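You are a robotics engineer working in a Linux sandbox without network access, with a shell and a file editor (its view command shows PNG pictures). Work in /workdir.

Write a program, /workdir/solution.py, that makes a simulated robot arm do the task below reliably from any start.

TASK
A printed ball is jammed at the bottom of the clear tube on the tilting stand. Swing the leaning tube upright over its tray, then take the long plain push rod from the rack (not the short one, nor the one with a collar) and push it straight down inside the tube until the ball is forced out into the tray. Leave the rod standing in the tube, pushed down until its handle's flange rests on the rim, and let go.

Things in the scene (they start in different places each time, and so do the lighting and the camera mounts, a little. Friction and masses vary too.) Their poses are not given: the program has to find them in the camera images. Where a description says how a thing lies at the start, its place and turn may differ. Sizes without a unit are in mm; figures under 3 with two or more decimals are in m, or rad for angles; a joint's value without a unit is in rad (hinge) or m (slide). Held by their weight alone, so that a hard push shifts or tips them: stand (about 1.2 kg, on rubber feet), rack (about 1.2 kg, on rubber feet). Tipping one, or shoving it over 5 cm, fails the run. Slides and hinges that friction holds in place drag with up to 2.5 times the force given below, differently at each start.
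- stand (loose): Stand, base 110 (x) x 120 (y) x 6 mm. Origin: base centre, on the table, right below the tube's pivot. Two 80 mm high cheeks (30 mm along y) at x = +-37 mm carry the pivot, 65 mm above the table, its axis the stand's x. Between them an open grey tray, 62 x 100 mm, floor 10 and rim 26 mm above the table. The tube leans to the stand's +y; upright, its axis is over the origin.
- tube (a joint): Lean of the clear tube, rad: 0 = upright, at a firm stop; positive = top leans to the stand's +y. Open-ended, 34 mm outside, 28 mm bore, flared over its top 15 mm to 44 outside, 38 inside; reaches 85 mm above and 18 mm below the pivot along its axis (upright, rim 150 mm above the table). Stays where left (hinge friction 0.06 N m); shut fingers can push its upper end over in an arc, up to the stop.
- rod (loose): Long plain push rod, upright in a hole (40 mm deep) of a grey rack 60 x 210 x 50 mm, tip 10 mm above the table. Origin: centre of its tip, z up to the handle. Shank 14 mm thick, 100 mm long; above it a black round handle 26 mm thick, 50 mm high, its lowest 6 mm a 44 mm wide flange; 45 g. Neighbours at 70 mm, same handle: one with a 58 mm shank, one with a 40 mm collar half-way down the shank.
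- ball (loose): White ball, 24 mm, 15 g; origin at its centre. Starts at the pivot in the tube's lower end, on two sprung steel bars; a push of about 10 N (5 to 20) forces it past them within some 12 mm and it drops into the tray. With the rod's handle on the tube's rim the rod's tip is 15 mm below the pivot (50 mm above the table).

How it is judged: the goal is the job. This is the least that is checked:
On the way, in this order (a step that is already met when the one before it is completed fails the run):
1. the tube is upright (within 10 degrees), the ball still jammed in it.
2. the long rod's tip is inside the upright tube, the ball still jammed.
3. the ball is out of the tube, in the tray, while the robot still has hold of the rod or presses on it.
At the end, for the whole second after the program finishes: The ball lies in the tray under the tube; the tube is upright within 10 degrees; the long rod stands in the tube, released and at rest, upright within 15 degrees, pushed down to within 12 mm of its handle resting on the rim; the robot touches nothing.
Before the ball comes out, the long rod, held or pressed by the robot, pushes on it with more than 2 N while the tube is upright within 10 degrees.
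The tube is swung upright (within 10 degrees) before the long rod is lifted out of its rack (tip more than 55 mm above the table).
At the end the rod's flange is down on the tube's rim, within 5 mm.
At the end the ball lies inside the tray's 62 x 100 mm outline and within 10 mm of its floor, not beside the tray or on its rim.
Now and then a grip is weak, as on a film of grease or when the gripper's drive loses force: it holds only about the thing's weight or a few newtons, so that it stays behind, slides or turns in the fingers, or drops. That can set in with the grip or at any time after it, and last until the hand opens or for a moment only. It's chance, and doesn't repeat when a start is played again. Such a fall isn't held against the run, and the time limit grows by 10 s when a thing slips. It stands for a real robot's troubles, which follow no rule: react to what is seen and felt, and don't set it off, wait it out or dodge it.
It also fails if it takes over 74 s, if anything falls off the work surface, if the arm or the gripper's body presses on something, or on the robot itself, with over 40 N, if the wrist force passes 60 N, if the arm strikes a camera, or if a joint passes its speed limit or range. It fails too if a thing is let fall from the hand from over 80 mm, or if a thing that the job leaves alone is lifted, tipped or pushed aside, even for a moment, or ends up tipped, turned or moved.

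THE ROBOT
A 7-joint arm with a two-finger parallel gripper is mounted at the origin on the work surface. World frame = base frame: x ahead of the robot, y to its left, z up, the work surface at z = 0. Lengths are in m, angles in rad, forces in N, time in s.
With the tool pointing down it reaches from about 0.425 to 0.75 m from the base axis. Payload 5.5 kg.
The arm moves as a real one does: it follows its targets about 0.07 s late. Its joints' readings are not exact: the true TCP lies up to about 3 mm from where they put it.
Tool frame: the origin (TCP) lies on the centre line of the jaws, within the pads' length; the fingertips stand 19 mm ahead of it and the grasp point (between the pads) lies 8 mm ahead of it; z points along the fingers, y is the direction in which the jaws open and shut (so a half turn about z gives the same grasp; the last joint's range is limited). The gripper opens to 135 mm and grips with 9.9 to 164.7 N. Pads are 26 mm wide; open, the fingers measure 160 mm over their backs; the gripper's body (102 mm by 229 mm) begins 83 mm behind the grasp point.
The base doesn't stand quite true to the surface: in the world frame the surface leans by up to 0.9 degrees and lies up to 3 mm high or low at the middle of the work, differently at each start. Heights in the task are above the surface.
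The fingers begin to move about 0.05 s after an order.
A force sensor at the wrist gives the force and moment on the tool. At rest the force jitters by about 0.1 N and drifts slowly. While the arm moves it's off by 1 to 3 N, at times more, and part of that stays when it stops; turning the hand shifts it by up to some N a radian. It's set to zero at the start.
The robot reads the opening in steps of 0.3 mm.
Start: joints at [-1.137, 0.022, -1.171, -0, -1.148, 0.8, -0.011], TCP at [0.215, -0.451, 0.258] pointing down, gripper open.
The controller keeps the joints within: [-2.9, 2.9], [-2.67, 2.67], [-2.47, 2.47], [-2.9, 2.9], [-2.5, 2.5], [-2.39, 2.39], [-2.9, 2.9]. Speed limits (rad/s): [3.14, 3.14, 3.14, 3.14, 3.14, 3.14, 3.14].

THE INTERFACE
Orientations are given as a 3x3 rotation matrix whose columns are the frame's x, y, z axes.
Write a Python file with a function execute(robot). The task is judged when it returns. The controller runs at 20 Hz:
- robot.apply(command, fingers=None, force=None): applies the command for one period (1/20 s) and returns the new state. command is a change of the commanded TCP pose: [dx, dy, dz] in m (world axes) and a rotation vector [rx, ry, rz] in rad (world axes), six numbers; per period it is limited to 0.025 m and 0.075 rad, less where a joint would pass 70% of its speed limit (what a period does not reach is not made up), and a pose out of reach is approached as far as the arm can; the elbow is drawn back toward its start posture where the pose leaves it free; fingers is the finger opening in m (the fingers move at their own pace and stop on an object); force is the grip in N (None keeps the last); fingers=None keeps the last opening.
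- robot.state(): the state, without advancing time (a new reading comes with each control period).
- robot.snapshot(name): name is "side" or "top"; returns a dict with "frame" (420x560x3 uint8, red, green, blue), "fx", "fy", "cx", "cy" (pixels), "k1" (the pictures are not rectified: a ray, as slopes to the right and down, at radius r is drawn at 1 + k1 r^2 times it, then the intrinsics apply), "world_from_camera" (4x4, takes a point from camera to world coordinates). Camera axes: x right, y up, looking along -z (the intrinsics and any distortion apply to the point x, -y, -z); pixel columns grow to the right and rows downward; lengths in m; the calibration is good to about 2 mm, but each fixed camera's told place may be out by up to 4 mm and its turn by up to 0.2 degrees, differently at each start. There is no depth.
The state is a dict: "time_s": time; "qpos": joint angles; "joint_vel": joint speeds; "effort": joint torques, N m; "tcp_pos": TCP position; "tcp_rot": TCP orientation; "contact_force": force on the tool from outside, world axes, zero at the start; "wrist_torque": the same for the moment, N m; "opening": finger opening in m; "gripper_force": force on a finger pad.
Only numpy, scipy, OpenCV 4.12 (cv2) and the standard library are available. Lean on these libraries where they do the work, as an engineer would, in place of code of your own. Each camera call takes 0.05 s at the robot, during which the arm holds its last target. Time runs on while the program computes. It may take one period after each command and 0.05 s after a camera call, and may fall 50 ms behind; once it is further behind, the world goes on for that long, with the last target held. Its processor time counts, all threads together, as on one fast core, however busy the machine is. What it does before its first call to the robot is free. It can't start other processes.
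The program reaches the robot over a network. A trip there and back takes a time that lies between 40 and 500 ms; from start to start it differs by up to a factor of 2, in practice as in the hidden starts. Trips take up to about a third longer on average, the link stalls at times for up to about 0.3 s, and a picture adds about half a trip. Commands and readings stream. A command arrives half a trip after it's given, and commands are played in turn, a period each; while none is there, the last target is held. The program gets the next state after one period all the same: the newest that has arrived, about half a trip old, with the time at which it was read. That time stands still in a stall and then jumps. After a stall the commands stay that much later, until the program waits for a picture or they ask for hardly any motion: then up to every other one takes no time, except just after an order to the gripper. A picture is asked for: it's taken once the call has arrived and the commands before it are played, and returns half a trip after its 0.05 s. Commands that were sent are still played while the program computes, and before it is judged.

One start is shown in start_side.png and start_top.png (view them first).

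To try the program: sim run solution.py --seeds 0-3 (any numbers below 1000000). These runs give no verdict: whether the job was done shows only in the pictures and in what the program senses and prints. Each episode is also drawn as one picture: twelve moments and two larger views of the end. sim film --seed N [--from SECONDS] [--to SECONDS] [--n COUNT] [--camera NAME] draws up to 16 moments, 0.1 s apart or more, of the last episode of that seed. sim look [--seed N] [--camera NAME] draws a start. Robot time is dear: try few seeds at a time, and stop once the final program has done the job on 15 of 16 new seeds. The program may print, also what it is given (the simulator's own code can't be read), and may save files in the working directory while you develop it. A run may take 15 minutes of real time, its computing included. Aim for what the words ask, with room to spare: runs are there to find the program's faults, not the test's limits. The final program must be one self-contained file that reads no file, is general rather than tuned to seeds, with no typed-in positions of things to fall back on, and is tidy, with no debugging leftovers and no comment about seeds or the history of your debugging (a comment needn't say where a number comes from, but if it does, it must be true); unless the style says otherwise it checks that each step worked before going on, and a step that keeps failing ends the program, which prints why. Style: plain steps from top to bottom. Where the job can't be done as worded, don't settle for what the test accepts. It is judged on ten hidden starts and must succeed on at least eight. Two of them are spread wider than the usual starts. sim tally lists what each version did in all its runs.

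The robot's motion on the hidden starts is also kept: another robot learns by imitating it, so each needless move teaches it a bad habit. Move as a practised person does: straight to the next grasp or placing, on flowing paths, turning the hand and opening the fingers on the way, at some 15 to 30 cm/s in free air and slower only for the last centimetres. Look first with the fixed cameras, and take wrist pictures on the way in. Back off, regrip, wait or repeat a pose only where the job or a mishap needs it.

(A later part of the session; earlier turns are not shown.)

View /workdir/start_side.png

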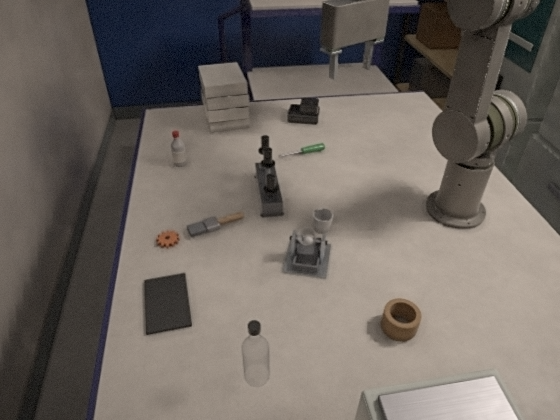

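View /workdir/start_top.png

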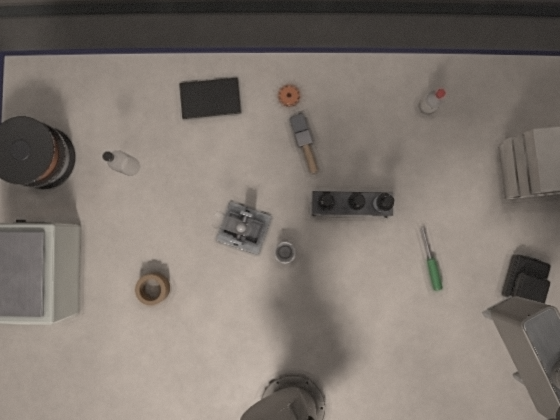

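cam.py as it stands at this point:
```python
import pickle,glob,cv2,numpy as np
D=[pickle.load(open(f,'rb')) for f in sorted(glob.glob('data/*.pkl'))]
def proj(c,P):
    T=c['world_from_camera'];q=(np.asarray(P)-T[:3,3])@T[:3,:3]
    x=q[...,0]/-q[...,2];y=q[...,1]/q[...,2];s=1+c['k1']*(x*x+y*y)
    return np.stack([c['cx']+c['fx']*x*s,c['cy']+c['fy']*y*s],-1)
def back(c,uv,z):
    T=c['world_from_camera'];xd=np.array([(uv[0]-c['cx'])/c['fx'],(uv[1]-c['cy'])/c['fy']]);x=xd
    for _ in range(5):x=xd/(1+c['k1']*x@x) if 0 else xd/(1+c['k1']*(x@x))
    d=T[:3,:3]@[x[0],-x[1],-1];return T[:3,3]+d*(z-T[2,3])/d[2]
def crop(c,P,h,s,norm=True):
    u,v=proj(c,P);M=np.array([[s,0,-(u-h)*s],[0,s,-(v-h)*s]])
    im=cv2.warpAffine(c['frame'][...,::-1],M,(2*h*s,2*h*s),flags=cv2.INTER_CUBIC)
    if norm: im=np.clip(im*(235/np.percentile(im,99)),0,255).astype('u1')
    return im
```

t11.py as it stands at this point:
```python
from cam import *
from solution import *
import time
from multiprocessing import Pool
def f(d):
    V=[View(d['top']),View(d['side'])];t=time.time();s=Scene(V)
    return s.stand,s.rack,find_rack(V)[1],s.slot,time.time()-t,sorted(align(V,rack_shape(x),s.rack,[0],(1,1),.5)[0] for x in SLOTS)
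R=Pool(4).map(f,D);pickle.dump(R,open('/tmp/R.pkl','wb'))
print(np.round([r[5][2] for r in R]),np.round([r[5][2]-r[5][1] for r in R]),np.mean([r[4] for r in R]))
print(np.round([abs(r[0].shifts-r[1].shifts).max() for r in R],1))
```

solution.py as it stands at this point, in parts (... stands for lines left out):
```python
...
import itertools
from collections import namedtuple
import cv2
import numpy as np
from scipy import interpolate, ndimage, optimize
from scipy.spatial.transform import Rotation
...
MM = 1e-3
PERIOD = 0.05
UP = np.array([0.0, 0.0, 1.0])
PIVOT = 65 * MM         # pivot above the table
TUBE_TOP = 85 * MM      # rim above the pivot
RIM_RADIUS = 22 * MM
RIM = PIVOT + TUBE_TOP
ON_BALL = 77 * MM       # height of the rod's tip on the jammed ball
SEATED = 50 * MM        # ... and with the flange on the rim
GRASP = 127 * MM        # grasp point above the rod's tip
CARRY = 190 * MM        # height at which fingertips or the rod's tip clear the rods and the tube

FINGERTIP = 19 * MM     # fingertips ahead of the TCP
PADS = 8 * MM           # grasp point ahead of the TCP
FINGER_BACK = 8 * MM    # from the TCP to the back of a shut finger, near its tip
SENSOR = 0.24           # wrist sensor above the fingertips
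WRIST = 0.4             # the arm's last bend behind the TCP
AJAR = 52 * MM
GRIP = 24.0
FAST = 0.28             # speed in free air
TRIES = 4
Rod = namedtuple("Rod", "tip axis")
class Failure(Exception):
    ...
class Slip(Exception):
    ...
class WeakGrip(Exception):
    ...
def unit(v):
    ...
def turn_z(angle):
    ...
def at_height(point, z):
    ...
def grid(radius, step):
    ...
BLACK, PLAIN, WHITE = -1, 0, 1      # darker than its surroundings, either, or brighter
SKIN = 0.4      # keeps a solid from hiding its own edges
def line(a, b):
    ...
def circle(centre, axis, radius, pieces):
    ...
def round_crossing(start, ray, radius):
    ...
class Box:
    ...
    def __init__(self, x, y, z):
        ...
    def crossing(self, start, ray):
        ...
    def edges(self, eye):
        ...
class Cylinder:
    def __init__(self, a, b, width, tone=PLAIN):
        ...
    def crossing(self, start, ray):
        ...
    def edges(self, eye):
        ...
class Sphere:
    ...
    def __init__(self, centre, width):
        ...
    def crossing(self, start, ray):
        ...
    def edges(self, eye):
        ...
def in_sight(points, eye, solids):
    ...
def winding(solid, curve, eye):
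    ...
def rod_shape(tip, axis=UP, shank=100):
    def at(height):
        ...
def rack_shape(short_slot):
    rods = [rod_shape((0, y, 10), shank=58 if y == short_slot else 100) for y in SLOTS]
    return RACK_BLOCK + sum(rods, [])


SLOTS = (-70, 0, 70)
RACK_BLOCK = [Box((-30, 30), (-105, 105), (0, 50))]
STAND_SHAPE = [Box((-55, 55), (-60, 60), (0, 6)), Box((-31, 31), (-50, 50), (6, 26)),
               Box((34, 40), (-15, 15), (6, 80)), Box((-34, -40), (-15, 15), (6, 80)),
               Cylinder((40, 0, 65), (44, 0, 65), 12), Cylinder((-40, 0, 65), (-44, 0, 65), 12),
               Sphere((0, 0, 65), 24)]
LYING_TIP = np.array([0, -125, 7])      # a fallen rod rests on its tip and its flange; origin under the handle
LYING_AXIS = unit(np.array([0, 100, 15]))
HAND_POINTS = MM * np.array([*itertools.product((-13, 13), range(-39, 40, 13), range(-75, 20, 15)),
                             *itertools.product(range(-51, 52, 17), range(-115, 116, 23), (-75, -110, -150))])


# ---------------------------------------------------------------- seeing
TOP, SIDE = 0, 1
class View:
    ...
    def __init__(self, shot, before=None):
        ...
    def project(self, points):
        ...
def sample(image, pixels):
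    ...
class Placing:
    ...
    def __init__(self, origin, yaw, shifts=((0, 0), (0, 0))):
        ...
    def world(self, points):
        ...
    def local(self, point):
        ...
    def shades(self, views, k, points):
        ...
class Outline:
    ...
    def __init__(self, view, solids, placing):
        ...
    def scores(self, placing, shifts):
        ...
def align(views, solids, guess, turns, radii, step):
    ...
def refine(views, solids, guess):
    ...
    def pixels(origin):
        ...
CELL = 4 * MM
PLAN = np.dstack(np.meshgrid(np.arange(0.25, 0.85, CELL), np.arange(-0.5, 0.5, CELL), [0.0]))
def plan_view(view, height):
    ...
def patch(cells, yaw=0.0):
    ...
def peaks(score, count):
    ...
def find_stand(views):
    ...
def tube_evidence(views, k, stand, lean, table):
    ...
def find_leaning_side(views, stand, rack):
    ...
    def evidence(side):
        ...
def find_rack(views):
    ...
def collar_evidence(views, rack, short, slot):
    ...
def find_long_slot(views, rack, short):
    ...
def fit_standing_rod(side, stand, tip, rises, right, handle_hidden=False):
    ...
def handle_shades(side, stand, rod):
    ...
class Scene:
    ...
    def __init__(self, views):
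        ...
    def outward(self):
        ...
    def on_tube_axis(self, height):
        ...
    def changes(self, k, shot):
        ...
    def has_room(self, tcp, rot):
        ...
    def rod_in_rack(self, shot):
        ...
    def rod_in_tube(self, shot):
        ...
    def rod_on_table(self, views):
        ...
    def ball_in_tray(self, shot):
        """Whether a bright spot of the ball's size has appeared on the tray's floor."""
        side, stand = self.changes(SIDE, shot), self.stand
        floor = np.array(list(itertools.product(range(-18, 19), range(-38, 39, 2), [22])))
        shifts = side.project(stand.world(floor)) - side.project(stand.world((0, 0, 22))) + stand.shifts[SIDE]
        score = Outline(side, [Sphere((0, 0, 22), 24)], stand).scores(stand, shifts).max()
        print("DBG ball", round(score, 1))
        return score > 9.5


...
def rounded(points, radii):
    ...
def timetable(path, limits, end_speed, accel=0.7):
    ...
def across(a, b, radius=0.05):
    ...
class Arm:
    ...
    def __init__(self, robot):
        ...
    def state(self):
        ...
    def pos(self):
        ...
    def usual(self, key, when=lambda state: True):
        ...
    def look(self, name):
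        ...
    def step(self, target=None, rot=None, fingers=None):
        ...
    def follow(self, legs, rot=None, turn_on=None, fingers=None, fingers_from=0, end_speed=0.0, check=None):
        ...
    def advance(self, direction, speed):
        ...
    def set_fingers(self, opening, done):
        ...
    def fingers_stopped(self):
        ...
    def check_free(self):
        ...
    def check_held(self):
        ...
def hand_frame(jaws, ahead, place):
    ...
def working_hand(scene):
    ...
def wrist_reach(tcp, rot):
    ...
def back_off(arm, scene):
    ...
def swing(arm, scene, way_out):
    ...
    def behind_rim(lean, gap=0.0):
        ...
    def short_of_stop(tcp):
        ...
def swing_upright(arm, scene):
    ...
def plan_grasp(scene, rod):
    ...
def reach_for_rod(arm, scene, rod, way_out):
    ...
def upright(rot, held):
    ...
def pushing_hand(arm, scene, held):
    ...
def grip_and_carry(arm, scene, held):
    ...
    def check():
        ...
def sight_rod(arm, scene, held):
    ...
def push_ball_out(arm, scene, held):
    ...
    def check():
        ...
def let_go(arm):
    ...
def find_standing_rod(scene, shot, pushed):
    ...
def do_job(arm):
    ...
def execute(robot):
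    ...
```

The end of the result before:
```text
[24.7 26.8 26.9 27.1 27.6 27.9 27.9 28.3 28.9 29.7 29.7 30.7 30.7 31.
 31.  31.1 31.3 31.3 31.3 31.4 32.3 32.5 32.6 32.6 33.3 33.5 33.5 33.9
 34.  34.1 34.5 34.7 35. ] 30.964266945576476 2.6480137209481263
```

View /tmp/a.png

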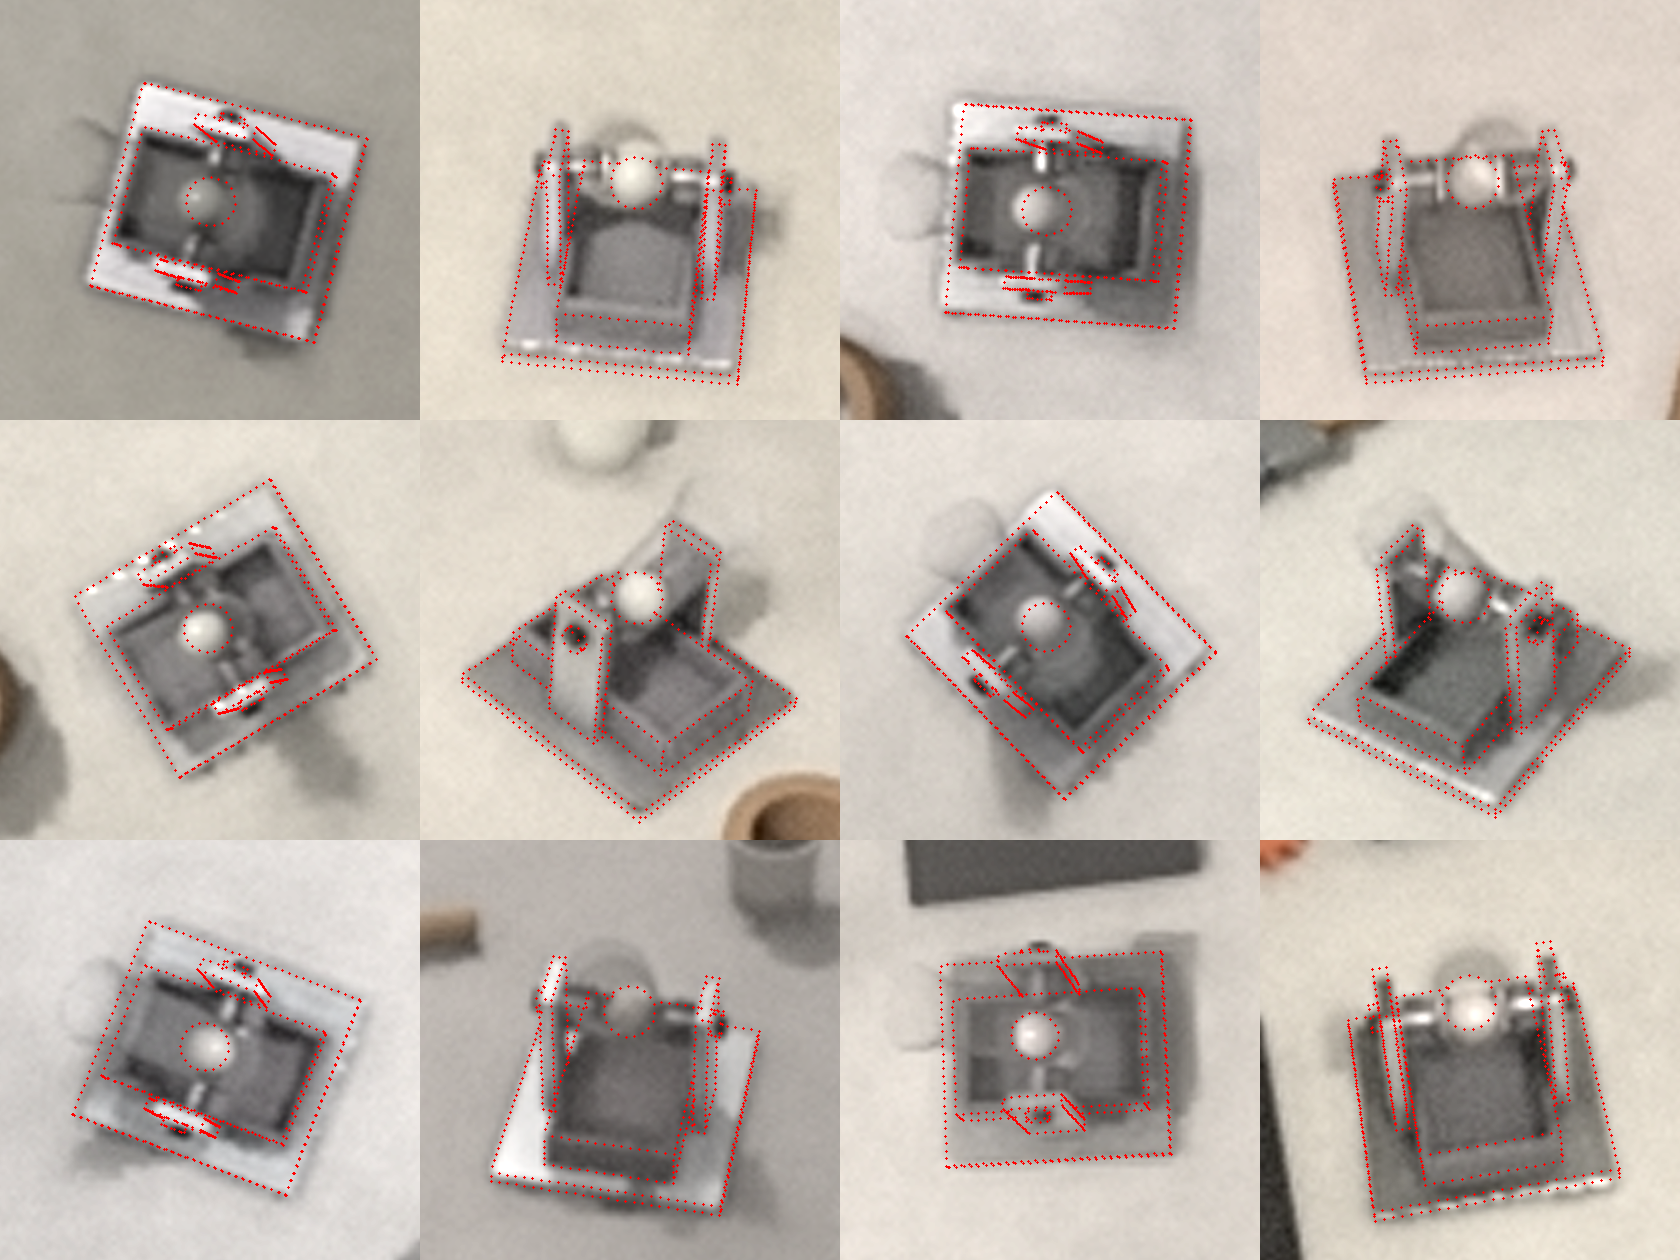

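```bash
cd /workdir; export OMP_NUM_THREADS=1 OPENBLAS_NUM_THREADS=1; cat > t17.py <<'E'
from cam import *
import solution as S
from solution import *
from multiprocessing import Pool
base=S.STAND_SHAPE[:4];ball=S.STAND_SHAPE[-1:]
def nuts(t,a=44,w=12):return [Cylinder((40,0,65),(a,0,65),w,t),Cylinder((-40,0,65),(-a,0,65),w,t)]
pins=[Cylinder((17,0,65),(34,0,65),8),Cylinder((-17,0,65),(-34,0,65),8)]
class Inner(Box):
    def crossing(s,a,r): return np.zeros(len(a)),np.zeros(len(a))
inner=[Inner((-28.5,28.5),(-47.5,47.5),(26,26.01))]
VAR=[base+ball+nuts(0),base+ball+nuts(-1),base+ball+nuts(-1,45,10)+pins,base+ball*2+nuts(-1,45,10),base+ball+nuts(-1,45,10)+inner]
def f(fn):
    L=pickle.load(open(fn,'rb'));V=[View(s[2]) for s in L['shots'][:2]];st=find_stand(V)
    W=np.array([s[2]['tcp_pos'] for s in L['steps']]);P=st.local(W);T=np.array([s[2]['wrist_torque']@st.axes for s in L['steps']]);op=np.array([s[2]['opening'] for s in L['steps']])
    m=(op<.002)&(P[:,2]<170)&(P[:,1]>0)&(T[:,0]/.24>3.0)&(P[:,1]<39)&(np.arange(len(P))<170)
    if not m.any() or int(fn[-13:-4])<215400000: return
    o=[]
    for v in VAR:
        s=refine(V,v,align(V,v,st,[0],(3,3),.5)[1])[1];o.append(s.local(W[m.argmax()])[1])
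    return tuple(st.origin.round(4)),o
r=np.array(list(dict(x for x in Pool(4).map(f,glob.glob('logs/*')+glob.glob('old/*')) if x).values()));print(r.mean(0),r.std(0))
E
python3 t17.py
```

```text
[31.03743974 31.12245132 31.60993784 30.96522116 31.25261656] [2.67835532 2.60987429 2.34962394 2.36179914 2.14718117]
```

```bash
cd /workdir; python3 - <<'E'
s=open('solution.py').read()
i=s.index("STAND_SHAPE = ");j=s.index("LYING_TIP =")
s=s[:i]+'''STAND_SHAPE = [Box((-55, 55), (-60, 60), (0, 6)),                                               # base
               Box((-31, 31), (-50, 50), (6, 26)), Box((-28.5, 28.5), (-47.5, 47.5), (25, 26)),  # tray, its opening
               *(Box((34 * s, 40 * s), (-15, 15), (6, 80)) for s in (1, -1)),                    # cheeks
               *(Cylinder((40 * s, 0, 65), (45 * s, 0, 65), 10, BLACK) for s in (1, -1)),        # pivot nuts
               Sphere((0, 0, 65), 24)]
'''+s[j:]
s=s.replace("(0, 6)),                                               # base","(0, 6)),                                                # base")
s=s.replace("FINGER_BACK = 8 * MM    #","FINGER_BACK = 9 * MM    #")
open('debug_version.py','w').write(s)
s=''.join(l for l in s.splitlines(True) if 'DBG' not in l)
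s=s.replace('''        score = Outline(side, [Sphere((0, 0, 22), 24)], stand).scores(stand, shifts).max()
        return score > 9.5''','''        return Outline(side, [Sphere((0, 0, 22), 24)], stand).scores(stand, shifts).max() > 9.5''')
s=s.replace("Whether a bright spot of the ball's size has appeared on the tray's floor.","Whether the ball's outline has appeared on the tray's floor. In shadow it may not show.")
open('solution.py','w').write(s)
E
export OMP_NUM_THREADS=1 OPENBLAS_NUM_THREADS=1; cp /tmp/R.pkl /tmp/R0.pkl; python3 t11.py | tail -4; python3 - <<'E'
from solution import *
import pickle
from cam import D
A,B=[pickle.load(open(f,'rb')) for f in('/tmp/R0.pkl','/tmp/R.pkl')]
print(max(np.linalg.norm(a[0].origin-b[0].origin) for a,b in zip(A,B)),max(abs(a[0].yaw-b[0].yaw) for a,b in zip(A,B)))
print(sum(find_leaning_side([View(d['top']),View(d['side'])],b[0],b[1]) for d,b in zip(D,B)))
E
awk 'length>120' solution.py; wc -l solution.py; sed -n 1,470p solution.py
```

```bash
cd /workdir; sed -n '470,$p' solution.py
```

```text
[0.6 0.8 0.3 0.6 0.7 0.6 0.8 0.3 0.4 0.7 0.9 0.7 0.4 0.4 1.1 0.9 0.4 0.6
 0.2 0.3 0.5 0.7 0.7 0.8 1.3 0.4 1.4 0.9 0.3 0.7 0.3 1.  1.2 0.5 0.5 0.6
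 0.6 0.5 0.3 0.2 1.  0.6 0.7 0.7 0.8 0.6 1.  0.5 1.1 0.4 1.  0.6 0.2 0.6
 0.4 0.7 0.7 0.7 0.8 1.3 0.5 0.8 0.5 0.2 0.7 0.8 1.4 1.1 0.2 0.8 1.2 1. ]
0.005081223201705266 0.13999999999999996
72
853 solution.py
"""Swing the tube upright, fetch the long plain rod and push the jammed ball out into the tray."""
import itertools
from collections import namedtuple

import cv2
import numpy as np
from scipy import interpolate, ndimage, optimize
from scipy.spatial.transform import Rotation

cv2.setNumThreads(1)

MM = 1e-3
PERIOD = 0.05
UP = np.array([0.0, 0.0, 1.0])

PIVOT = 65 * MM         # pivot above the table
TUBE_TOP = 85 * MM      # rim above the pivot
RIM_RADIUS = 22 * MM
RIM = PIVOT + TUBE_TOP
ON_BALL = 77 * MM       # height of the rod's tip on the jammed ball
SEATED = 50 * MM        # ... and with the flange on the rim
GRASP = 127 * MM        # grasp point above the rod's tip
CARRY = 190 * MM        # height at which fingertips or the rod's tip clear the rods and the tube

FINGERTIP = 19 * MM     # fingertips ahead of the TCP
PADS = 8 * MM           # grasp point ahead of the TCP
FINGER_BACK = 9 * MM    # from the TCP to the back of a shut finger, near its tip
SENSOR = 0.24           # wrist sensor above the fingertips
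WRIST = 0.4             # the arm's last bend behind the TCP
AJAR = 52 * MM
GRIP = 24.0
FAST = 0.28             # speed in free air
TRIES = 4

Rod = namedtuple("Rod", "tip axis")


class Failure(Exception):
    """A step did not work and cannot be put right."""


class Slip(Exception):
    """The rod is not in the hand as it should be."""


class WeakGrip(Exception):
    """The grip has lost its force while the rod can still be left where it was."""


def unit(v):
    return v / np.linalg.norm(v, axis=-1, keepdims=True)


def turn_z(angle):
    c, s = np.cos(angle), np.sin(angle)
    return np.array([[c, -s, 0], [s, c, 0], [0, 0, 1]])


def at_height(point, z):
    return np.array([point[0], point[1], z])


def grid(radius, step):
    ticks = np.arange(-radius, radius + step / 2, step)
    return np.stack(np.meshgrid(ticks, ticks), -1).reshape(-1, 2)


# ---------------------------------------------------------------- shapes, in mm in a thing's own frame

BLACK, PLAIN, WHITE = -1, 0, 1      # darker than its surroundings, either, or brighter
SKIN = 0.4      # keeps a solid from hiding its own edges


def line(a, b):
    return np.linspace(a, b, max(2, int(np.linalg.norm(b - a) / 4)) + 1)


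def circle(centre, axis, radius, pieces):
    u = unit(np.cross(axis, np.eye(3)[np.argmin(abs(axis))]))
    v = np.cross(axis, u)
    count = max(2, int(1.6 * radius / pieces)) + 1
    arcs = [np.linspace(k, k + 1, count)[:, None] * 2 * np.pi / pieces for k in range(pieces)]
    return [centre + radius * (u * np.cos(a) + v * np.sin(a)) for a in arcs]


def round_crossing(start, ray, radius):
    """Where along each ray it enters and leaves the given distance from the origin."""
    a, b, c = (ray * ray).sum(1), (start * ray).sum(1), (start * start).sum(1) - (radius - 2 * SKIN) ** 2
    root = np.sqrt(np.maximum(b * b - a * c, 0))
    return (-b - root) / a, (-b + root) / a


class Box:
    tone = PLAIN

    def __init__(self, x, y, z):
        self.low, self.high = np.sort([x, y, z]).T.astype(float)

    def crossing(self, start, ray):
        """Where along each ray it enters and leaves the solid (slightly shrunk)."""
        a, b = (self.low + SKIN - start) / ray, (self.high - SKIN - start) / ray
        return np.minimum(a, b).max(1), np.maximum(a, b).min(1)

    def edges(self, eye):
        corners = np.array(list(itertools.product(*zip(self.low, self.high))))
        return [line(a, b) for a, b in itertools.combinations(corners, 2) if (a != b).sum() == 1]


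class Cylinder:
    def __init__(self, a, b, width, tone=PLAIN):
        self.a, self.b, self.radius = np.array(a, float), np.array(b, float), width / 2
        self.axis, self.length = unit(self.b - self.a), np.linalg.norm(self.b - self.a)
        self.centre, self.tone = (self.a + self.b) / 2, tone

    def crossing(self, start, ray):
        height, climb = (start - self.a) @ self.axis, ray @ self.axis
        a, b = (SKIN - height) / climb, (self.length - SKIN - height) / climb
        enter, leave = round_crossing(start - self.a - np.outer(height, self.axis),
                                      ray - np.outer(climb, self.axis), self.radius)
        return np.maximum(enter, np.minimum(a, b)), np.minimum(leave, np.maximum(a, b))

    def edges(self, eye):
        side = self.radius * unit(np.cross(self.axis, eye - self.a))
        return ([line(self.a + side, self.b + side), line(self.a - side, self.b - side)]
                + circle(self.a, self.axis, self.radius, 4) + circle(self.b, self.axis, self.radius, 4))


class Sphere:
    tone = WHITE

    def __init__(self, centre, width):
        self.centre, self.radius = np.array(centre, float), width / 2

    def crossing(self, start, ray):
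        return round_crossing(start - self.centre, ray, self.radius)

    def edges(self, eye):
        return circle(self.centre, unit(eye - self.centre), self.radius, 1)


def in_sight(points, eye, solids):
    """Which of the points no solid hides from the eye."""
    crossings = [solid.crossing(points, eye - points) for solid in solids]
    return ~np.any([leave > np.maximum(enter, 0) for enter, leave in crossings], 0)


def winding(solid, curve, eye):
    """+1 or -1 for the way an edge runs round the solid's silhouette; 0 for an edge that lies inside it."""
    points = (curve[1:] + curve[:-1]) / 2
    normals = unit(np.cross(np.diff(curve, axis=0), eye - points))
    sign = np.sign(np.sum(normals * (points - solid.centre)))
    enter, leave = solid.crossing(points + 2 * sign * normals, eye - points)
    return 0 if np.mean(leave > enter) > 0.5 else sign


def rod_shape(tip, axis=UP, shank=100):
    def at(height):
        return np.add(tip, height * axis)
    return [Cylinder(at(0), at(shank), 14), Cylinder(at(shank), at(shank + 6), 44, BLACK),
            Cylinder(at(shank + 6), at(shank + 50), 26)]


def rack_shape(short_slot):
    rods = [rod_shape((0, y, 10), shank=58 if y == short_slot else 100) for y in SLOTS]
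    return RACK_BLOCK + sum(rods, [])


SLOTS = (-70, 0, 70)
RACK_BLOCK = [Box((-30, 30), (-105, 105), (0, 50))]
STAND_SHAPE = [Box((-55, 55), (-60, 60), (0, 6)),                                                # base
               Box((-31, 31), (-50, 50), (6, 26)), Box((-28.5, 28.5), (-47.5, 47.5), (25, 26)),  # tray, its opening
               *(Box((34 * s, 40 * s), (-15, 15), (6, 80)) for s in (1, -1)),                    # cheeks
               *(Cylinder((40 * s, 0, 65), (45 * s, 0, 65), 10, BLACK) for s in (1, -1)),        # pivot nuts
               Sphere((0, 0, 65), 24)]
LYING_TIP = np.array([0, -125, 7])      # a fallen rod rests on its tip and its flange; origin under the handle
LYING_AXIS = unit(np.array([0, 100, 15]))
HAND_POINTS = MM * np.array([*itertools.product((-13, 13), range(-39, 40, 13), range(-75, 20, 15)),
                             *itertools.product(range(-51, 52, 17), range(-115, 116, 23), (-75, -110, -150))])


# ---------------------------------------------------------------- seeing

TOP, SIDE = 0, 1


class View:
    """One picture as log brightness, with its camera model. Given an earlier view, it keeps only new edges."""

    def __init__(self, shot, before=None):
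        self.shot = shot
        self.axes, self.eye = shot["world_from_camera"][:3, :3], shot["world_from_camera"][:3, 3]
        grey = cv2.cvtColor(shot["frame"].astype(np.float32), cv2.COLOR_RGB2GRAY)
        self.shade = np.log(cv2.GaussianBlur(grey, (0, 0), 0.6) + 12)
        dx, dy = (cv2.Scharr(self.shade, cv2.CV_32F, *order) / 32 for order in ((1, 0), (0, 1)))
        self.slope = np.dstack([dx, dy]) / np.sqrt(np.hypot(dx, dy) + 0.03)[..., None]
        if before:
            change, size = (np.hypot(*s.T).T for s in (self.slope - before.slope, self.slope))
            self.slope *= np.minimum(1, change / (size + 1e-3))[..., None]

    def project(self, points):
        shot, q = self.shot, (points - self.eye) @ self.axes
        x, y = -q[..., 0] / q[..., 2], q[..., 1] / q[..., 2]
        k = 1 + shot["k1"] * (x * x + y * y)
        return np.stack([shot["cx"] + shot["fx"] * k * x, shot["cy"] + shot["fy"] * k * y], -1)


def sample(image, pixels):
    return cv2.remap(image, pixels.astype(np.float32), None, cv2.INTER_LINEAR, borderMode=cv2.BORDER_REPLICATE)


class Placing:
    """Where a thing stands, and the pixel shift left over in each view (the cameras' own errors)."""

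    def __init__(self, origin, yaw, shifts=((0, 0), (0, 0))):
        self.origin, self.yaw, self.shifts = np.array(origin, float), yaw, np.array(shifts, float)
        self.axes = turn_z(yaw)

    def world(self, points):
        return self.origin + np.multiply(points, MM) @ self.axes.T

    def local(self, point):
        return (point - self.origin) @ self.axes / MM

    def shades(self, views, k, points):
        return sample(views[k].shade, views[k].project(self.world(points))[None] + self.shifts[k])[0]


class Outline:
    """The edges of some solids that one camera can see."""

    def __init__(self, view, solids, placing):
        eye = placing.local(view.eye)
        curves, signs = [], []
        for solid in solids:
            for curve in solid.edges(eye):
                curves.append(curve)
                signs.append(solid.tone and solid.tone * winding(solid, curve, eye))
        starts, ends = np.vstack([c[:-1] for c in curves]), np.vstack([c[1:] for c in curves])
        edge = np.repeat(np.arange(len(curves)), [len(c) - 1 for c in curves])
        seen = in_sight((starts + ends) / 2, eye, solids)
        self.view, self.starts, self.ends = view, starts[seen], ends[seen]
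        self.members = (edge[seen, None] == np.unique(edge[seen])).astype(float)
        self.signs = np.array(signs)[np.unique(edge[seen])]

    def scores(self, placing, shifts):
        """The summed contrast across the edges, for each pixel shift. Black and white parts count double."""
        a, b = (self.view.project(placing.world(p)) for p in (self.starts, self.ends))
        slope = sample(self.view.slope, (a + b) / 2 + shifts[:, None])
        across = slope[..., 0] * (b - a)[:, 1] - slope[..., 1] * (b - a)[:, 0]
        contrast = across @ self.members
        return np.where(self.signs, 2 * self.signs * contrast, abs(contrast)).sum(1)


def align(views, solids, guess, turns, radii, step):
    """Search turns and pixel shifts around a guess; returns the best score and placing."""
    outlines = [Outline(view, solids, guess) for view in views]
    tried = []
    for turn in turns:
        turned = Placing(guess.origin, guess.yaw + turn)
        shifts = [shift + grid(radius, step) for shift, radius in zip(guess.shifts, radii)]
        scores = [outline.scores(turned, s) for outline, s in zip(outlines, shifts)]
        best = [s[score.argmax()] for s, score in zip(shifts, scores)]
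        tried.append((sum(score.max() for score in scores), Placing(guess.origin, turned.yaw, best)))
    return max(tried, key=lambda t: t[0])


def refine(views, solids, guess):
    """Align finely, then move the thing to where both views and the table's height agree best."""
    _, fit = align(views, solids, guess, np.linspace(-0.08, 0.08, 17), (1, 1), 0.5)
    score, fit = align(views, solids, fit, [0], (0.5, 0.5), 0.1)

    def pixels(origin):
        return np.array([view.project(origin + PIVOT * UP) for view in views])
    seen = pixels(fit.origin) + fit.shifts
    origin = optimize.least_squares(lambda p: np.append((pixels(p) - seen) / 1.2, p[2] / (2.5 * MM)),
                                    fit.origin, x_scale=MM).x
    return score, Placing(origin, fit.yaw, seen - pixels(origin))


CELL = 4 * MM
PLAN = np.dstack(np.meshgrid(np.arange(0.25, 0.85, CELL), np.arange(-0.5, 0.5, CELL), [0.0]))


def plan_view(view, height):
    """The picture as a map of the work area at the given height."""
    return sample(view.shade, view.project(PLAN + height * UP))


def patch(cells, yaw=0.0):
    """Coordinates (mm) of a square piece of the map, in a frame turned by yaw."""
    points = grid(cells, 1) * CELL / MM @ turn_z(yaw)[:2, :2]
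    return points.T.reshape(2, 2 * cells + 1, 2 * cells + 1)


def peaks(score, count):
    cells = np.argwhere(score == ndimage.maximum_filter(score, 9))
    return sorted(map(tuple, cells), key=lambda cell: -score[cell])[:count]


def find_stand(views):
    """Try the stand's shape around the spots that look most like a white ball on a dark ground."""
    plan = plan_view(views[TOP], PIVOT)
    x, y = patch(7)
    sector = np.floor(np.arctan2(y, x) * 3 / np.pi) % 6
    ring = [(np.hypot(x, y) > 15) & (np.hypot(x, y) < 28) & (sector == k) for k in range(6)]
    ball = cv2.blur(plan, (3, 3)) - np.max([cv2.filter2D(plan, -1, r / r.sum()) for r in ring], 0)
    tried = [align(views, STAND_SHAPE, Placing(PLAN[cell], yaw), np.linspace(-0.35, 0.35, 8), (2, 6), 1)
             for cell in peaks(ball, 3) for yaw in np.arange(-3, 4, 2) * np.pi / 8]
    score, stand = refine(views, STAND_SHAPE, max(tried, key=lambda t: t[0])[1])
    if score < 130:
        raise Failure("the stand is not to be seen")
    return stand


def tube_evidence(views, k, stand, lean, table):
    """The clear tube shows as a dark outline on the table and, from the side, as a haze on the stand."""
    pivot, axis = PIVOT / MM * UP, np.array([0, np.sin(lean), np.cos(lean)])
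    sight = unit(stand.local(views[k].eye) - pivot)
    side = unit(np.cross(axis, sight))
    along = np.arange(14, 85, 2.0)[:, None]
    radius = np.interp(along, [70, 85], [17, 22])
    angle = np.linspace(0, np.pi, 22)[:, None]
    far = -np.sign(axis @ sight) * unit(sight - (axis @ sight) * axis)
    border = pivot + np.vstack([along * axis + radius * side, along * axis - radius * side,
                                85 * axis + 22 * (side * np.cos(angle) + far * np.sin(angle))])
    beyond = unit(axis - (axis @ sight) * sight)
    outward = np.vstack([np.tile(side, (len(along), 1)), np.tile(-side, (len(along), 1)),
                         unit(side * np.cos(angle) * abs(axis @ sight) + beyond * np.sin(angle))])
    inside, wall, outside = (stand.shades(views, k, border + d * outward) for d in (-6, -1.2, 3.5))
    dark = np.clip((table - outside - 0.15) / 0.3, 0, 1)
    haze = np.clip((inside + wall) / 2 - outside, -0.12, 0.12) @ dark
    ridge = np.clip(np.minimum(inside, outside) - wall + 0.008, -0.015, 0.04) @ (1 - dark)
    return 4 * ridge + (haze if k == SIDE else 0)


def find_leaning_side(views, stand, rack):
    """+1 or -1: the stand looks the same turned half round. In doubt, the side with more room is tried first."""
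    around = np.insert(grid(120, 15), 2, 0, axis=1)
    tables = [np.percentile(stand.shades(views, k, around), 65) for k in (TOP, SIDE)]

    def evidence(side):
        best = max(sum(tube_evidence(views, k, stand, side * lean, tables[k]) for k in (TOP, SIDE))
                   for lean in np.arange(0.45, 0.95, 0.04))
        return best + (2.5 if side * stand.local(rack.origin)[1] < 0 else 0)
    return max((1, -1), key=evidence)


def find_rack(views):
    """Find the row of three dark handles, fit the rack, and tell the short rod by its height."""
    plan = plan_view(views[TOP], 75 * MM)
    yaws = np.arange(24) * np.pi / 24
    rows = []
    for yaw in yaws:
        x, y = patch(26, yaw)
        handle = np.hypot(x, y) < 18
        flanks = [(abs(x - side) < 8) & (abs(y) < 30) for side in (-46, 46)]
        spot = np.min([cv2.filter2D(plan, -1, f / f.sum() - handle / handle.sum()) for f in flanks], 0)
        pitch = turn_z(yaw)[1::-1, 1] * MM / CELL
        rows.append(np.min([ndimage.shift(spot, slot * pitch, order=0) for slot in SLOTS], 0))
    rows = np.array(rows)
    guesses = [Placing(PLAN[cell], yaws[rows[:, cell[0], cell[1]].argmax()]) for cell in peaks(rows.max(0), 3)]
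    tried = [align(views, rack_shape(None), guess, np.linspace(-0.18, 0.18, 7), (16, 16), 2) for guess in guesses]
    _, guess = refine(views, rack_shape(None), max(tried, key=lambda t: t[0])[1])
    fits = {short: align(views, rack_shape(short), guess, [-0.04, 0, 0.04], (6, 6), 1) for short in SLOTS}
    short = max(SLOTS, key=lambda slot: fits[slot][0])
    score, rack = refine(views, rack_shape(short), fits[short][1])
    if score < 220:
        raise Failure("the rack is not to be seen")
    return rack, short


def collar_evidence(views, rack, short, slot):
    """How far a collar on this rod shows, as a bright disc with a bright-to-dark rim; negative if it is missing."""
    solids, centre = rack_shape(short), np.array([0, slot, 63])
    flat = np.insert(grid(28, 2), 2, 0, axis=1)
    radius = np.linalg.norm(flat, axis=1)
    disc = centre + flat[(radius > 11) & (radius < 19)]
    ground = centre + flat[(radius > 23) & (radius < 28)] - 12 * UP
    spokes = np.array([turn_z(angle)[:, 0] for angle in np.arange(48) * np.pi / 24])
    inner, outer = centre + 17.5 * spokes - UP, centre + 24 * spokes - 5 * UP
    evidence = 0.0
    for k, view in enumerate(views):
        eye = rack.local(view.eye)
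        rim = rack.shades(views, k, inner) - rack.shades(views, k, outer)
        rim = rim[in_sight(inner, eye, solids) & in_sight(outer, eye, solids)]
        evidence += 2 * np.clip(rim - 0.04, -0.1, 0.2).sum() / (len(rim) + 8)
        bright, dull = (rack.shades(views, k, p)[in_sight(p, eye, solids)] for p in (disc, ground))
        if len(dull):
            evidence += (bright - np.median(dull) - 0.02).sum() / (len(bright) + 20)
    return evidence


def find_long_slot(views, rack, short):
    return min((s for s in SLOTS if s != short), key=lambda s: collar_evidence(views, rack, short, s))


def fit_standing_rod(side, stand, tip, rises, right, handle_hidden=False):
    """Fit a roughly upright rod near the given tip in the side view; returns the score and the rod.

    One view gives no depth, so the rod is only moved and tilted upward and along the given line.
    """
    picture_right = unit(np.cross(tip - side.eye, UP))
    right = right if abs(right @ picture_right) > 0.5 else picture_right
    flange = Placing(tip + 100 * MM * UP, 0.0)
    moves = np.array(list(itertools.product(np.arange(-18, 19, 1.5), np.arange(*rises, 2)))) * MM @ [right, UP]
    shifts = side.project(flange.origin + moves) - side.project(flange.origin) + stand.shifts[SIDE]
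    likely = 1 - 0.006 * np.linalg.norm(moves, axis=1) / MM
    tried = []
    for tilt in (0, *np.outer([0.025, 0.05, 0.08, 0.12, 0.16, 0.2, 0.25], [1, -1]).ravel()):
        axis = UP * np.cos(tilt) + right * np.sin(tilt)
        shape = rod_shape(-100 * axis, axis)[:2 if handle_hidden else 3]
        scores = Outline(side, shape, flange).scores(flange, shifts) * likely * (1 - 0.4 * abs(tilt))
        tried.append((scores.max(), Rod(flange.origin + moves[scores.argmax()] - 100 * MM * axis, axis)))
    return max(tried, key=lambda t: t[0])


def handle_shades(side, stand, rod):
    """Log brightness over the handle of a standing rod."""
    right = unit(np.cross(rod.tip - side.eye, UP))
    points = np.array(list(itertools.product(range(106, 146, 4), (-7, 0, 7)))) * MM @ [rod.axis, right]
    return sample(side.shade, side.project(rod.tip + points)[None] + stand.shifts[SIDE])


class Scene:
    """What the first two pictures show, and what has changed since. Rods are given in the cameras' coordinates."""

    def __init__(self, views):
        self.views = views
        self.stand = find_stand(views)
        self.rack, short = find_rack(views)
        self.slot = find_long_slot(views, self.rack, short)
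        self.racked_rod = Rod(self.rack.world((0, self.slot, 10)), UP)
        self.leaning_side = find_leaning_side(views, self.stand, self.rack)
        self.offset = np.zeros(3)   # a place as the arm feels it, less the same place as the cameras see it

    @property
    def outward(self):
        """The direction in which the tube leans."""
        return self.stand.axes[:, 1] * self.leaning_side

    def on_tube_axis(self, height):
        return self.stand.origin + self.offset + height * UP

    def changes(self, k, shot):
        return View(shot, self.views[k])

    def has_room(self, tcp, rot):
        """Whether the hand keeps clear of the rack with its rods, the stand and the tube."""
        points = tcp + rot.apply(HAND_POINTS)
        blocks = ((self.rack, (36, 111, 58)), (self.rack, (30, 100, 168)),
                  (self.stand, (59, 64, 30)), (self.stand, (50, 25, 88)), (self.stand, (30, 30, 155)))
        return not any((abs(thing.local(points)) < size).all(1).any() for thing, size in blocks)

    def rod_in_rack(self, shot):
        """The long rod, if its handle's edges look as they did at the start."""
        side = View(shot)
        outline = Outline(side, rod_shape((0, self.slot, 10))[1:], self.rack)
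        pixels = side.project(self.rack.world(outline.starts))[None] + self.rack.shifts[SIDE]
        then, now = (sample(view.slope, pixels).ravel() for view in (self.views[SIDE], side))
        return self.racked_rod if unit(then) @ unit(now) > 0.8 else None

    def rod_in_tube(self, shot):
        """The rod, if its outline is found standing in the tube and its handle is dark."""
        side, stand = self.changes(SIDE, shot), self.stand
        score, rod = fit_standing_rod(side, stand, stand.origin + SEATED * UP, (-10, 40), stand.axes[:, 0])
        black = np.median(handle_shades(self.views[SIDE], self.rack, self.racked_rod))
        table = np.median(stand.shades(self.views, SIDE, np.insert(grid(150, 15), 2, 0, axis=1)))
        paleness = (np.percentile(handle_shades(side, stand, rod), 80) - black) / (table - black)
        return rod if score > 25 and paleness < 0.42 else None
```

```text

    def rod_on_table(self, views):
        """The rod, if it is found lying at one of the spots that have turned dark."""
        darker = plan_view(self.views[TOP], 25 * MM) - plan_view(views[TOP], 25 * MM)
        spots = cv2.GaussianBlur(darker, (0, 0), 3) - cv2.GaussianBlur(darker, (0, 0), 9)
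        shape = rod_shape(LYING_TIP, LYING_AXIS)
        tried = [align(views, shape, Placing(PLAN[cell], yaw), np.linspace(-0.35, 0.35, 8), (8, 8), 1)
                 for cell in peaks(spots, 3) for yaw in np.arange(8) * np.pi / 4]
        score, lying = refine(views, shape, max(tried, key=lambda t: t[0])[1])
        if score < 70 or abs(lying.shifts - self.stand.shifts).max() > 4:
            return None
        return Rod(lying.world(LYING_TIP), lying.axes @ LYING_AXIS)

    def ball_in_tray(self, shot):
        """Whether the ball's outline has appeared on the tray's floor. In shadow it may not show."""
        side, stand = self.changes(SIDE, shot), self.stand
        floor = np.array(list(itertools.product(range(-18, 19), range(-38, 39, 2), [22])))
        shifts = side.project(stand.world(floor)) - side.project(stand.world((0, 0, 22))) + stand.shifts[SIDE]
        return Outline(side, [Sphere((0, 0, 22), 24)], stand).scores(stand, shifts).max() > 9.5


# ---------------------------------------------------------------- moving

def rounded(points, radii):
    """A dense path through the points, its corners rounded; also the leg each of its points lies on."""
    path, legs = [points[:1]], [[0]]
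    t = np.linspace(0, 1, 41)[1:, None]
    for k, (before, corner, after) in enumerate(zip(points, points[1:], [*points[2:], None])):
        here = path[-1][-1]
        if after is None:
            pieces = [(here + t * (corner - here), k)]
        else:
            a, b = (corner + (p - corner) * min(share, radii[k] / max(np.linalg.norm(p - corner), 1e-9))
                    for p, share in ((here, 1.0), (after, 0.7)))
            bend = (1 - t) ** 2 * a + 2 * t * (1 - t) * corner + t ** 2 * b
            pieces = [(here + t * (a - here), k), (bend[:20], k), (bend[20:], k + 1)]
        path += [piece for piece, _ in pieces]
        legs += [[leg] * len(piece) for piece, leg in pieces]
    path, legs = np.vstack(path), np.concatenate(legs)
    keep = np.append(True, np.linalg.norm(np.diff(path, axis=0), axis=1) > 1e-7)
    return path[keep], legs[keep]


def timetable(path, limits, end_speed, accel=0.7):
    """Distance, speed and time at each point of the path, within the speed limits and the acceleration."""
    steps = np.linalg.norm(np.diff(path, axis=0), axis=1)
    bend = np.linalg.norm(np.diff(unit(np.diff(path, axis=0)), axis=0), axis=1) * 2 / (steps[1:] + steps[:-1])
    speed = np.minimum(limits, np.concatenate([[0], np.sqrt(accel / (bend + 1e-6)), [end_speed]]))
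    for k in range(len(steps)):
        speed[k + 1] = min(speed[k + 1], np.sqrt(speed[k] ** 2 + 2 * accel * steps[k]))
    for k in reversed(range(len(steps))):
        speed[k] = min(speed[k], np.sqrt(speed[k + 1] ** 2 + 2 * accel * steps[k]))
    return np.append(0, np.cumsum(steps)), speed, np.append(0, np.cumsum(2 * steps / (speed[1:] + speed[:-1])))


def across(a, b, radius=0.05):
    """Legs of a free move from a to b, bent outward where the straight line passes too near the base."""
    middle = (a + b) / 2
    near, least = np.hypot(*middle[:2]), min(np.hypot(*a[:2]), np.hypot(*b[:2]), 0.47)
    bend = [(at_height(middle * (2 * least / near - 1), middle[2]), FAST, 1.0)] if near < least - 0.01 else []
    return bend + [(b, FAST, radius)]


class Arm:
    """Keeps track of the commanded pose and streams smooth paths."""

    def __init__(self, robot):
        self.robot = robot
        self.history = [robot.state()]
        self.target = self.pos.copy()
        self.rot = Rotation.from_matrix(self.state["tcp_rot"])
        self.home = self.target

    @property
    def state(self):
        return self.history[-1]

    @property
    def pos(self):
        return self.state["tcp_pos"]

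    def usual(self, key, when=lambda state: True):
        """The median of a reading over the last second or so."""
        return np.median([state[key] for state in self.history if when(state)][-24:], axis=0)

    def look(self, name):
        """A picture. The arm is at rest by then, so any motion it could not make is written off."""
        shot = self.robot.snapshot(name)
        self.history.append(self.robot.state())
        rot = Rotation.from_matrix(self.state["tcp_rot"])
        if np.linalg.norm(self.pos - self.target) > 8 * MM or (rot * self.rot.inv()).magnitude() > 0.03:
            self.target, self.rot = self.pos.copy(), rot
        return shot

    def step(self, target=None, rot=None, fingers=None):
        target = self.target if target is None else target
        rot = self.rot if rot is None else rot
        command = np.append(target - self.target, (rot * self.rot.inv()).as_rotvec())
        self.history.append(self.robot.apply(command, fingers, GRIP))
        self.target, self.rot = target, rot

    def follow(self, legs, rot=None, turn_on=None, fingers=None, fingers_from=0, end_speed=0.0, check=None):
        """Follow legs (end point, speed, corner radius). The hand turns to rot along the legs numbered in turn_on."""
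        ends, speeds, radii = zip(*legs)
        path, leg = rounded(np.array([self.target, *ends]), radii)
        limits, turning, first = np.array(speeds)[leg], np.isin(leg, leg if turn_on is None else turn_on), self.rot
        turn = np.zeros(3) if rot is None else (rot * first.inv()).as_rotvec()
        length = np.linalg.norm(np.diff(path[turning], axis=0), axis=1).sum()
        limits[turning] = np.minimum(limits[turning], length / (1.3 * np.linalg.norm(turn) + 1e-9))
        distance, speed, times = timetable(path, limits, end_speed)
        progress = interpolate.CubicHermiteSpline(times, distance, speed)
        for t in np.linspace(0, times[-1], int(np.ceil(times[-1] / PERIOD)) + 1)[1:]:
            share = (1 - np.cos(np.interp(t, times[turning][[0, -1]], [0, np.pi]))) / 2
            self.step(np.array([np.interp(progress(t), distance, c) for c in path.T]),
                      Rotation.from_rotvec(share * turn) * first,
                      fingers if np.interp(t, times, leg) >= fingers_from else None)
            if check:
                check()

    def advance(self, direction, speed):
        """One period of a guarded move. It slows down as the readings fall behind, to limit the overshoot."""
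        behind = max((self.target - self.pos) @ unit(direction) / speed, 0.18)
        self.step(self.target + direction * speed * PERIOD * max((0.18 / behind) ** 2, 0.3))

    def set_fingers(self, opening, done):
        for _ in range(int(1.5 / PERIOD)):
            self.step(fingers=opening)
            if done():
                return

    def fingers_stopped(self):
        """Whether the closing fingers have come up against something, or shut."""
        now, earlier = self.state, self.history[-3]
        still = now["time_s"] > earlier["time_s"] + 0.07 and abs(now["opening"] - earlier["opening"]) < 0.5 * MM
        return now["gripper_force"] > 0.8 * GRIP or (still and now["opening"] < 33 * MM)

    def check_free(self):
        if min(np.linalg.norm(state["contact_force"]) for state in self.history[-2:]) > 18:
            raise Failure("the hand ran into something")

    def check_held(self):
        if not 20 * MM < self.state["opening"] < 32 * MM:
            raise Slip("the rod is not between the fingers")


# ---------------------------------------------------------------- the steps

def hand_frame(jaws, ahead, place):
    """The hand's orientation, of the two that give this grasp the one that keeps the last joint near mid-range."""
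    jaws = jaws if np.cross(jaws, ahead) @ at_height(place, 0) <= 0 else -jaws
    return Rotation.from_matrix(np.column_stack([np.cross(jaws, ahead), jaws, ahead]))


def working_hand(scene):
    """Pointing down, with the jaws opening along the tube's lean."""
    return hand_frame(scene.outward, -UP, scene.stand.origin + scene.rack.origin)


def wrist_reach(tcp, rot):
    return np.hypot(*(tcp - WRIST * rot.apply(UP))[:2])


def back_off(arm, scene):
    """Legs that take the fingers off the rim and up over the tube."""
    free = arm.target + 12 * MM * scene.outward + 3 * MM * UP
    return [(free, 0.1, 0.008), (at_height(free, CARRY + FINGERTIP), 0.2, 0.03)]


def swing(arm, scene, way_out):
    """Push the rim over with the back of a shut finger. Returns whether the stop was felt."""
    stand, outward = scene.stand, scene.outward

    def behind_rim(lean, gap=0.0):
        # The finger rises a little faster than the rim, so that friction helps instead of jamming.
        y = TUBE_TOP * np.sin(lean) + RIM_RADIUS * np.cos(lean) + FINGER_BACK + gap
        z = PIVOT + TUBE_TOP * np.cos(lean) - RIM_RADIUS * np.sin(lean) - (11.5 + 10 * min(lean, 0.5)) * MM
        return stand.origin + y * outward + (z + FINGERTIP) * UP

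    def short_of_stop(tcp):
        return (tcp - stand.origin) @ outward - RIM_RADIUS - FINGER_BACK

    start = behind_rim(0.85, 13 * MM)
    over = at_height(start, CARRY + FINGERTIP)
    approach = way_out + across(way_out[-1][0] if way_out else arm.target, over, 0.06)
    arc = [(behind_rim(lean), 0.07, 0.01) for lean in np.linspace(0.75, 0.1, 8)]
    arm.follow(approach + [(start, 0.18, 0.01)] + arc, working_hand(scene), range(len(approach)), fingers=0.0,
               end_speed=0.012, check=arm.check_free)

    # The moment about the pivot, as a level push on the rim: the hinge takes up to 1.8 N of it, the stop more.
    # The wrist's moment gives the level force with less noise than its force does.
    idle_moment, idle_force = (arm.usual(key, lambda state: state["tcp_pos"][2] > RIM + 0.03)
                               for key in ("wrist_torque", "contact_force"))
    while short_of_stop(arm.target) > -14 * MM:
        arm.advance(0.25 * UP - outward, 0.012)
        level = (arm.state["wrist_torque"] - idle_moment) @ np.cross(outward, UP) / SENSOR
        push = level - (arm.state["contact_force"] - idle_force)[2] * RIM_RADIUS / TUBE_TOP
        if push > 2.8 and short_of_stop(arm.pos) < 8 * MM:
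            scene.offset = short_of_stop(arm.pos) * outward
            # The commands still on their way nudge the stand along.
            stand.origin -= max((arm.pos - arm.target) @ outward - 0.5 * MM, 0) * outward
            return True
    return False


def swing_upright(arm, scene):
    """Swing the tube to its stop, from the other side if none is felt. Returns the legs that lead away."""
    way_out = []
    for _ in range(2):
        stopped = swing(arm, scene, way_out)
        way_out = back_off(arm, scene)
        if stopped:
            return way_out
        scene.leaning_side *= -1
    raise Failure("the tube's upright stop was not felt")


def plan_grasp(scene, rod):
    """TCP and orientation for gripping the handle: along a standing rod, slantwise on a lying one."""
    tip = rod.tip + scene.offset
    if rod.axis[2] > 0.7:
        return tip + (GRASP + PADS) * rod.axis, Rotation.align_vectors([rod.axis], [UP])[0] * working_hand(scene)
    along = unit(at_height(rod.axis, 0))
    for slant in (0.6, 0.7, 0.5, 0.4):
        ahead = -UP * np.cos(slant) - along * np.sin(slant)
        tcp = tip + (GRASP + 4 * MM) * rod.axis - PADS * ahead
        rot = hand_frame(np.cross(UP, along), ahead, tcp)
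        if 0.25 < wrist_reach(tcp, rot) < 0.8 and scene.has_room(tcp, rot):
            return tcp, rot
    raise Failure("the fallen rod lies where the hand cannot take it")


def reach_for_rod(arm, scene, rod, way_out):
    """Bring the open fingers round the rod's handle. Returns the rod in the hand's frame."""
    tcp, rot = plan_grasp(scene, rod)
    over = at_height(tcp, max(CARRY + FINGERTIP + 10 * MM, tcp[2] + 55 * MM))
    approach = way_out + across(way_out[-1][0] if way_out else arm.target, over, 0.03)
    arm.follow(approach + [(tcp + 0.02 * UP, 0.15, 0), (tcp, 0.08, 0)], rot, range(len(approach)),
               fingers=AJAR, fingers_from=len(way_out), check=arm.check_free)
    return Rod(rot.inv().apply(rod.tip + scene.offset - tcp), rot.inv().apply(rod.axis))


def upright(rot, held):
    """The hand's orientation nearest to rot in which the held rod is upright."""
    return Rotation.align_vectors([UP], [rot.apply(held.axis)])[0] * rot


def pushing_hand(arm, scene, held):
    """The hand's orientation over the tube. A slanting hand is turned to where the arm has reach and room."""
    nearest = upright(arm.rot, held)
    if nearest.apply(UP)[2] < -0.95:
        return nearest
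    for yaw in sorted(np.arange(-2.4, 2.5, 0.2), key=abs):
        rot = Rotation.from_rotvec(yaw * UP) * nearest
        tcp = scene.on_tube_axis(SEATED) - rot.apply(held.tip)
        last_joint_free = unit(rot.as_matrix()[:2, 0]) @ unit(tcp[:2]) < 0.5
        if 0.36 < wrist_reach(tcp, rot) < 0.72 and last_joint_free and scene.has_room(tcp, rot):
            return rot
    raise Failure("there is no room to stand the rod in the tube as it is held")


def grip_and_carry(arm, scene, held):
    """Grip the rod, draw it up and bring its tip over the tube's mouth."""
    grasp, rot = arm.target, pushing_hand(arm, scene, held)
    hover = scene.on_tube_axis(CARRY) - rot.apply(held.tip)
    top = at_height(grasp, hover[2] + 5 * MM)
    legs = [(grasp + 0.04 * UP, 0.09, 0), (top, 0.22, 0.035)] + across(top, hover)

    def check():
        arm.check_held()
        if arm.state["gripper_force"] < GRIP / 3 and arm.target[2] - grasp[2] < 32 * MM:
            raise WeakGrip

    for _ in range(TRIES):
        arm.set_fingers(0.0, arm.fingers_stopped)
        try:
            arm.follow(legs, rot, range(2, len(legs)), check=check)
            return
        except WeakGrip:
            print("the grip is weak: gripping again")
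            arm.set_fingers(AJAR, lambda: arm.state["opening"] > 34 * MM)
            arm.follow([(grasp, 0.08, 0)], check=arm.check_free)
    raise Failure("the fingers do not grip")


def sight_rod(arm, scene, held):
    """See how the rod hangs in the hand now; it may have slid or turned."""
    arm.step()
    side = scene.changes(SIDE, arm.look("side"))
    arm.check_held()
    expected = arm.target + arm.rot.apply(held.tip) - scene.offset
    across_jaws = unit(np.cross(arm.rot.as_matrix()[:, 1], UP))
    score, rod = fit_standing_rod(side, scene.stand, expected, (-38, 14), across_jaws, handle_hidden=True)
    if score < 22:
        return held
    axis = rod.axis if rod.axis[2] < np.cos(0.06) else UP     # a slighter tilt is within the picture's noise
    tip = rod.tip + scene.offset + 50 * MM * (rod.axis - axis)
    return Rod(arm.rot.inv().apply(tip - arm.target), arm.rot.inv().apply(axis))


def push_ball_out(arm, scene, held):
    """Lower the rod into the tube, force the ball out and go on until the flange meets the rim."""
    rot = upright(arm.rot, held)
    foot = scene.on_tube_axis(0) - rot.apply(held.tip)    # the TCP with the tip at the table's height

    def check():
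        arm.check_held()
        arm.check_free()
    idle = arm.usual("contact_force")
    mouth = np.clip(arm.target[2] - foot[2], RIM + 5 * MM, RIM + 12 * MM)
    arm.follow([(foot + mouth * UP, 0.1, 0.008), (foot + (ON_BALL + 10 * MM) * UP, 0.11, 0)], rot, [0],
               end_speed=0.03, check=check)

    peak, gave_way = 0.0, False
    while arm.target[2] - foot[2] > SEATED - 28 * MM:
        arm.advance(-UP, 0.03 if arm.target[2] - foot[2] > SEATED + 8 * MM else 0.012)
        arm.check_held()
        push = (arm.state["contact_force"] - idle)[2]
        peak = max(peak, push)
        gave_way |= peak > 4 and push < 0.35 * peak
        # Until the ball has been felt to give way, only a force beyond the ball's can be the rim.
        if push > (5 if gave_way and arm.pos[2] - foot[2] < SEATED + 10 * MM else 26):
            return
    raise Slip("the flange did not meet the rim")


def let_go(arm):
    """Open the fingers and lift the hand clear."""
    arm.set_fingers(AJAR, lambda: arm.state["opening"] > 34 * MM)
    arm.follow([(at_height(arm.target, max(arm.target[2] + 0.02, CARRY + 0.08)), 0.2, 0)], check=arm.check_free)


def find_standing_rod(scene, shot, pushed):
    """The rod in the rack or the tube (or None), and whether the job is done."""
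    rod = None if pushed else scene.rod_in_rack(shot)
    if rod:
        return rod, False
    rod = scene.rod_in_tube(shot)
    seated = rod is not None and rod.tip[2] - scene.stand.origin[2] < SEATED + 12 * MM
    return rod, seated and (pushed or scene.ball_in_tray(shot))


def do_job(arm):
    scene = Scene([View(arm.look("top")), View(arm.look("side"))])
    way_out = swing_upright(arm, scene)
    rod = scene.racked_rod
    for _ in range(TRIES):
        try:
            held = reach_for_rod(arm, scene, rod, way_out)
            grip_and_carry(arm, scene, held)
            held = sight_rod(arm, scene, held)
            push_ball_out(arm, scene, held)
            pushed = True
        except Slip as slip:
            print("slip:", slip)
            pushed = False
        let_go(arm)

        way_out = []
        shot = arm.look("side")
        rod, done = find_standing_rod(scene, shot, pushed)
        if rod is None:
            over_stand = np.hypot(*(arm.target - scene.stand.origin)[:2]) < 0.07
            # The arm hides the table from above, and may hide the rod from the side.
            arm.follow(across(arm.target, arm.home), working_hand(scene), check=arm.check_free)
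            top, shot = arm.look("top"), arm.look("side")
            rod, done = find_standing_rod(scene, shot, pushed)
            if rod is None:
                rod = scene.rod_on_table([scene.changes(TOP, top), scene.changes(SIDE, shot)])
                if rod is None:
                    raise Failure("the rod has fallen and is not found lying on the table")
                if over_stand:      # the fall may have knocked the tube, which shows too faintly to tell
                    way_out = swing_upright(arm, scene)
        if done:
            ball = "is seen in the tray" if scene.ball_in_tray(shot) else "is out of the tube, but not seen in the tray"
            print("done: the rod is down on the rim and the ball", ball)
            return
    raise Failure(f"the rod was not seated in {TRIES} tries")


def execute(robot):
    try:
        do_job(Arm(robot))
    except Failure as failure:
        print("stopped:", failure)
```

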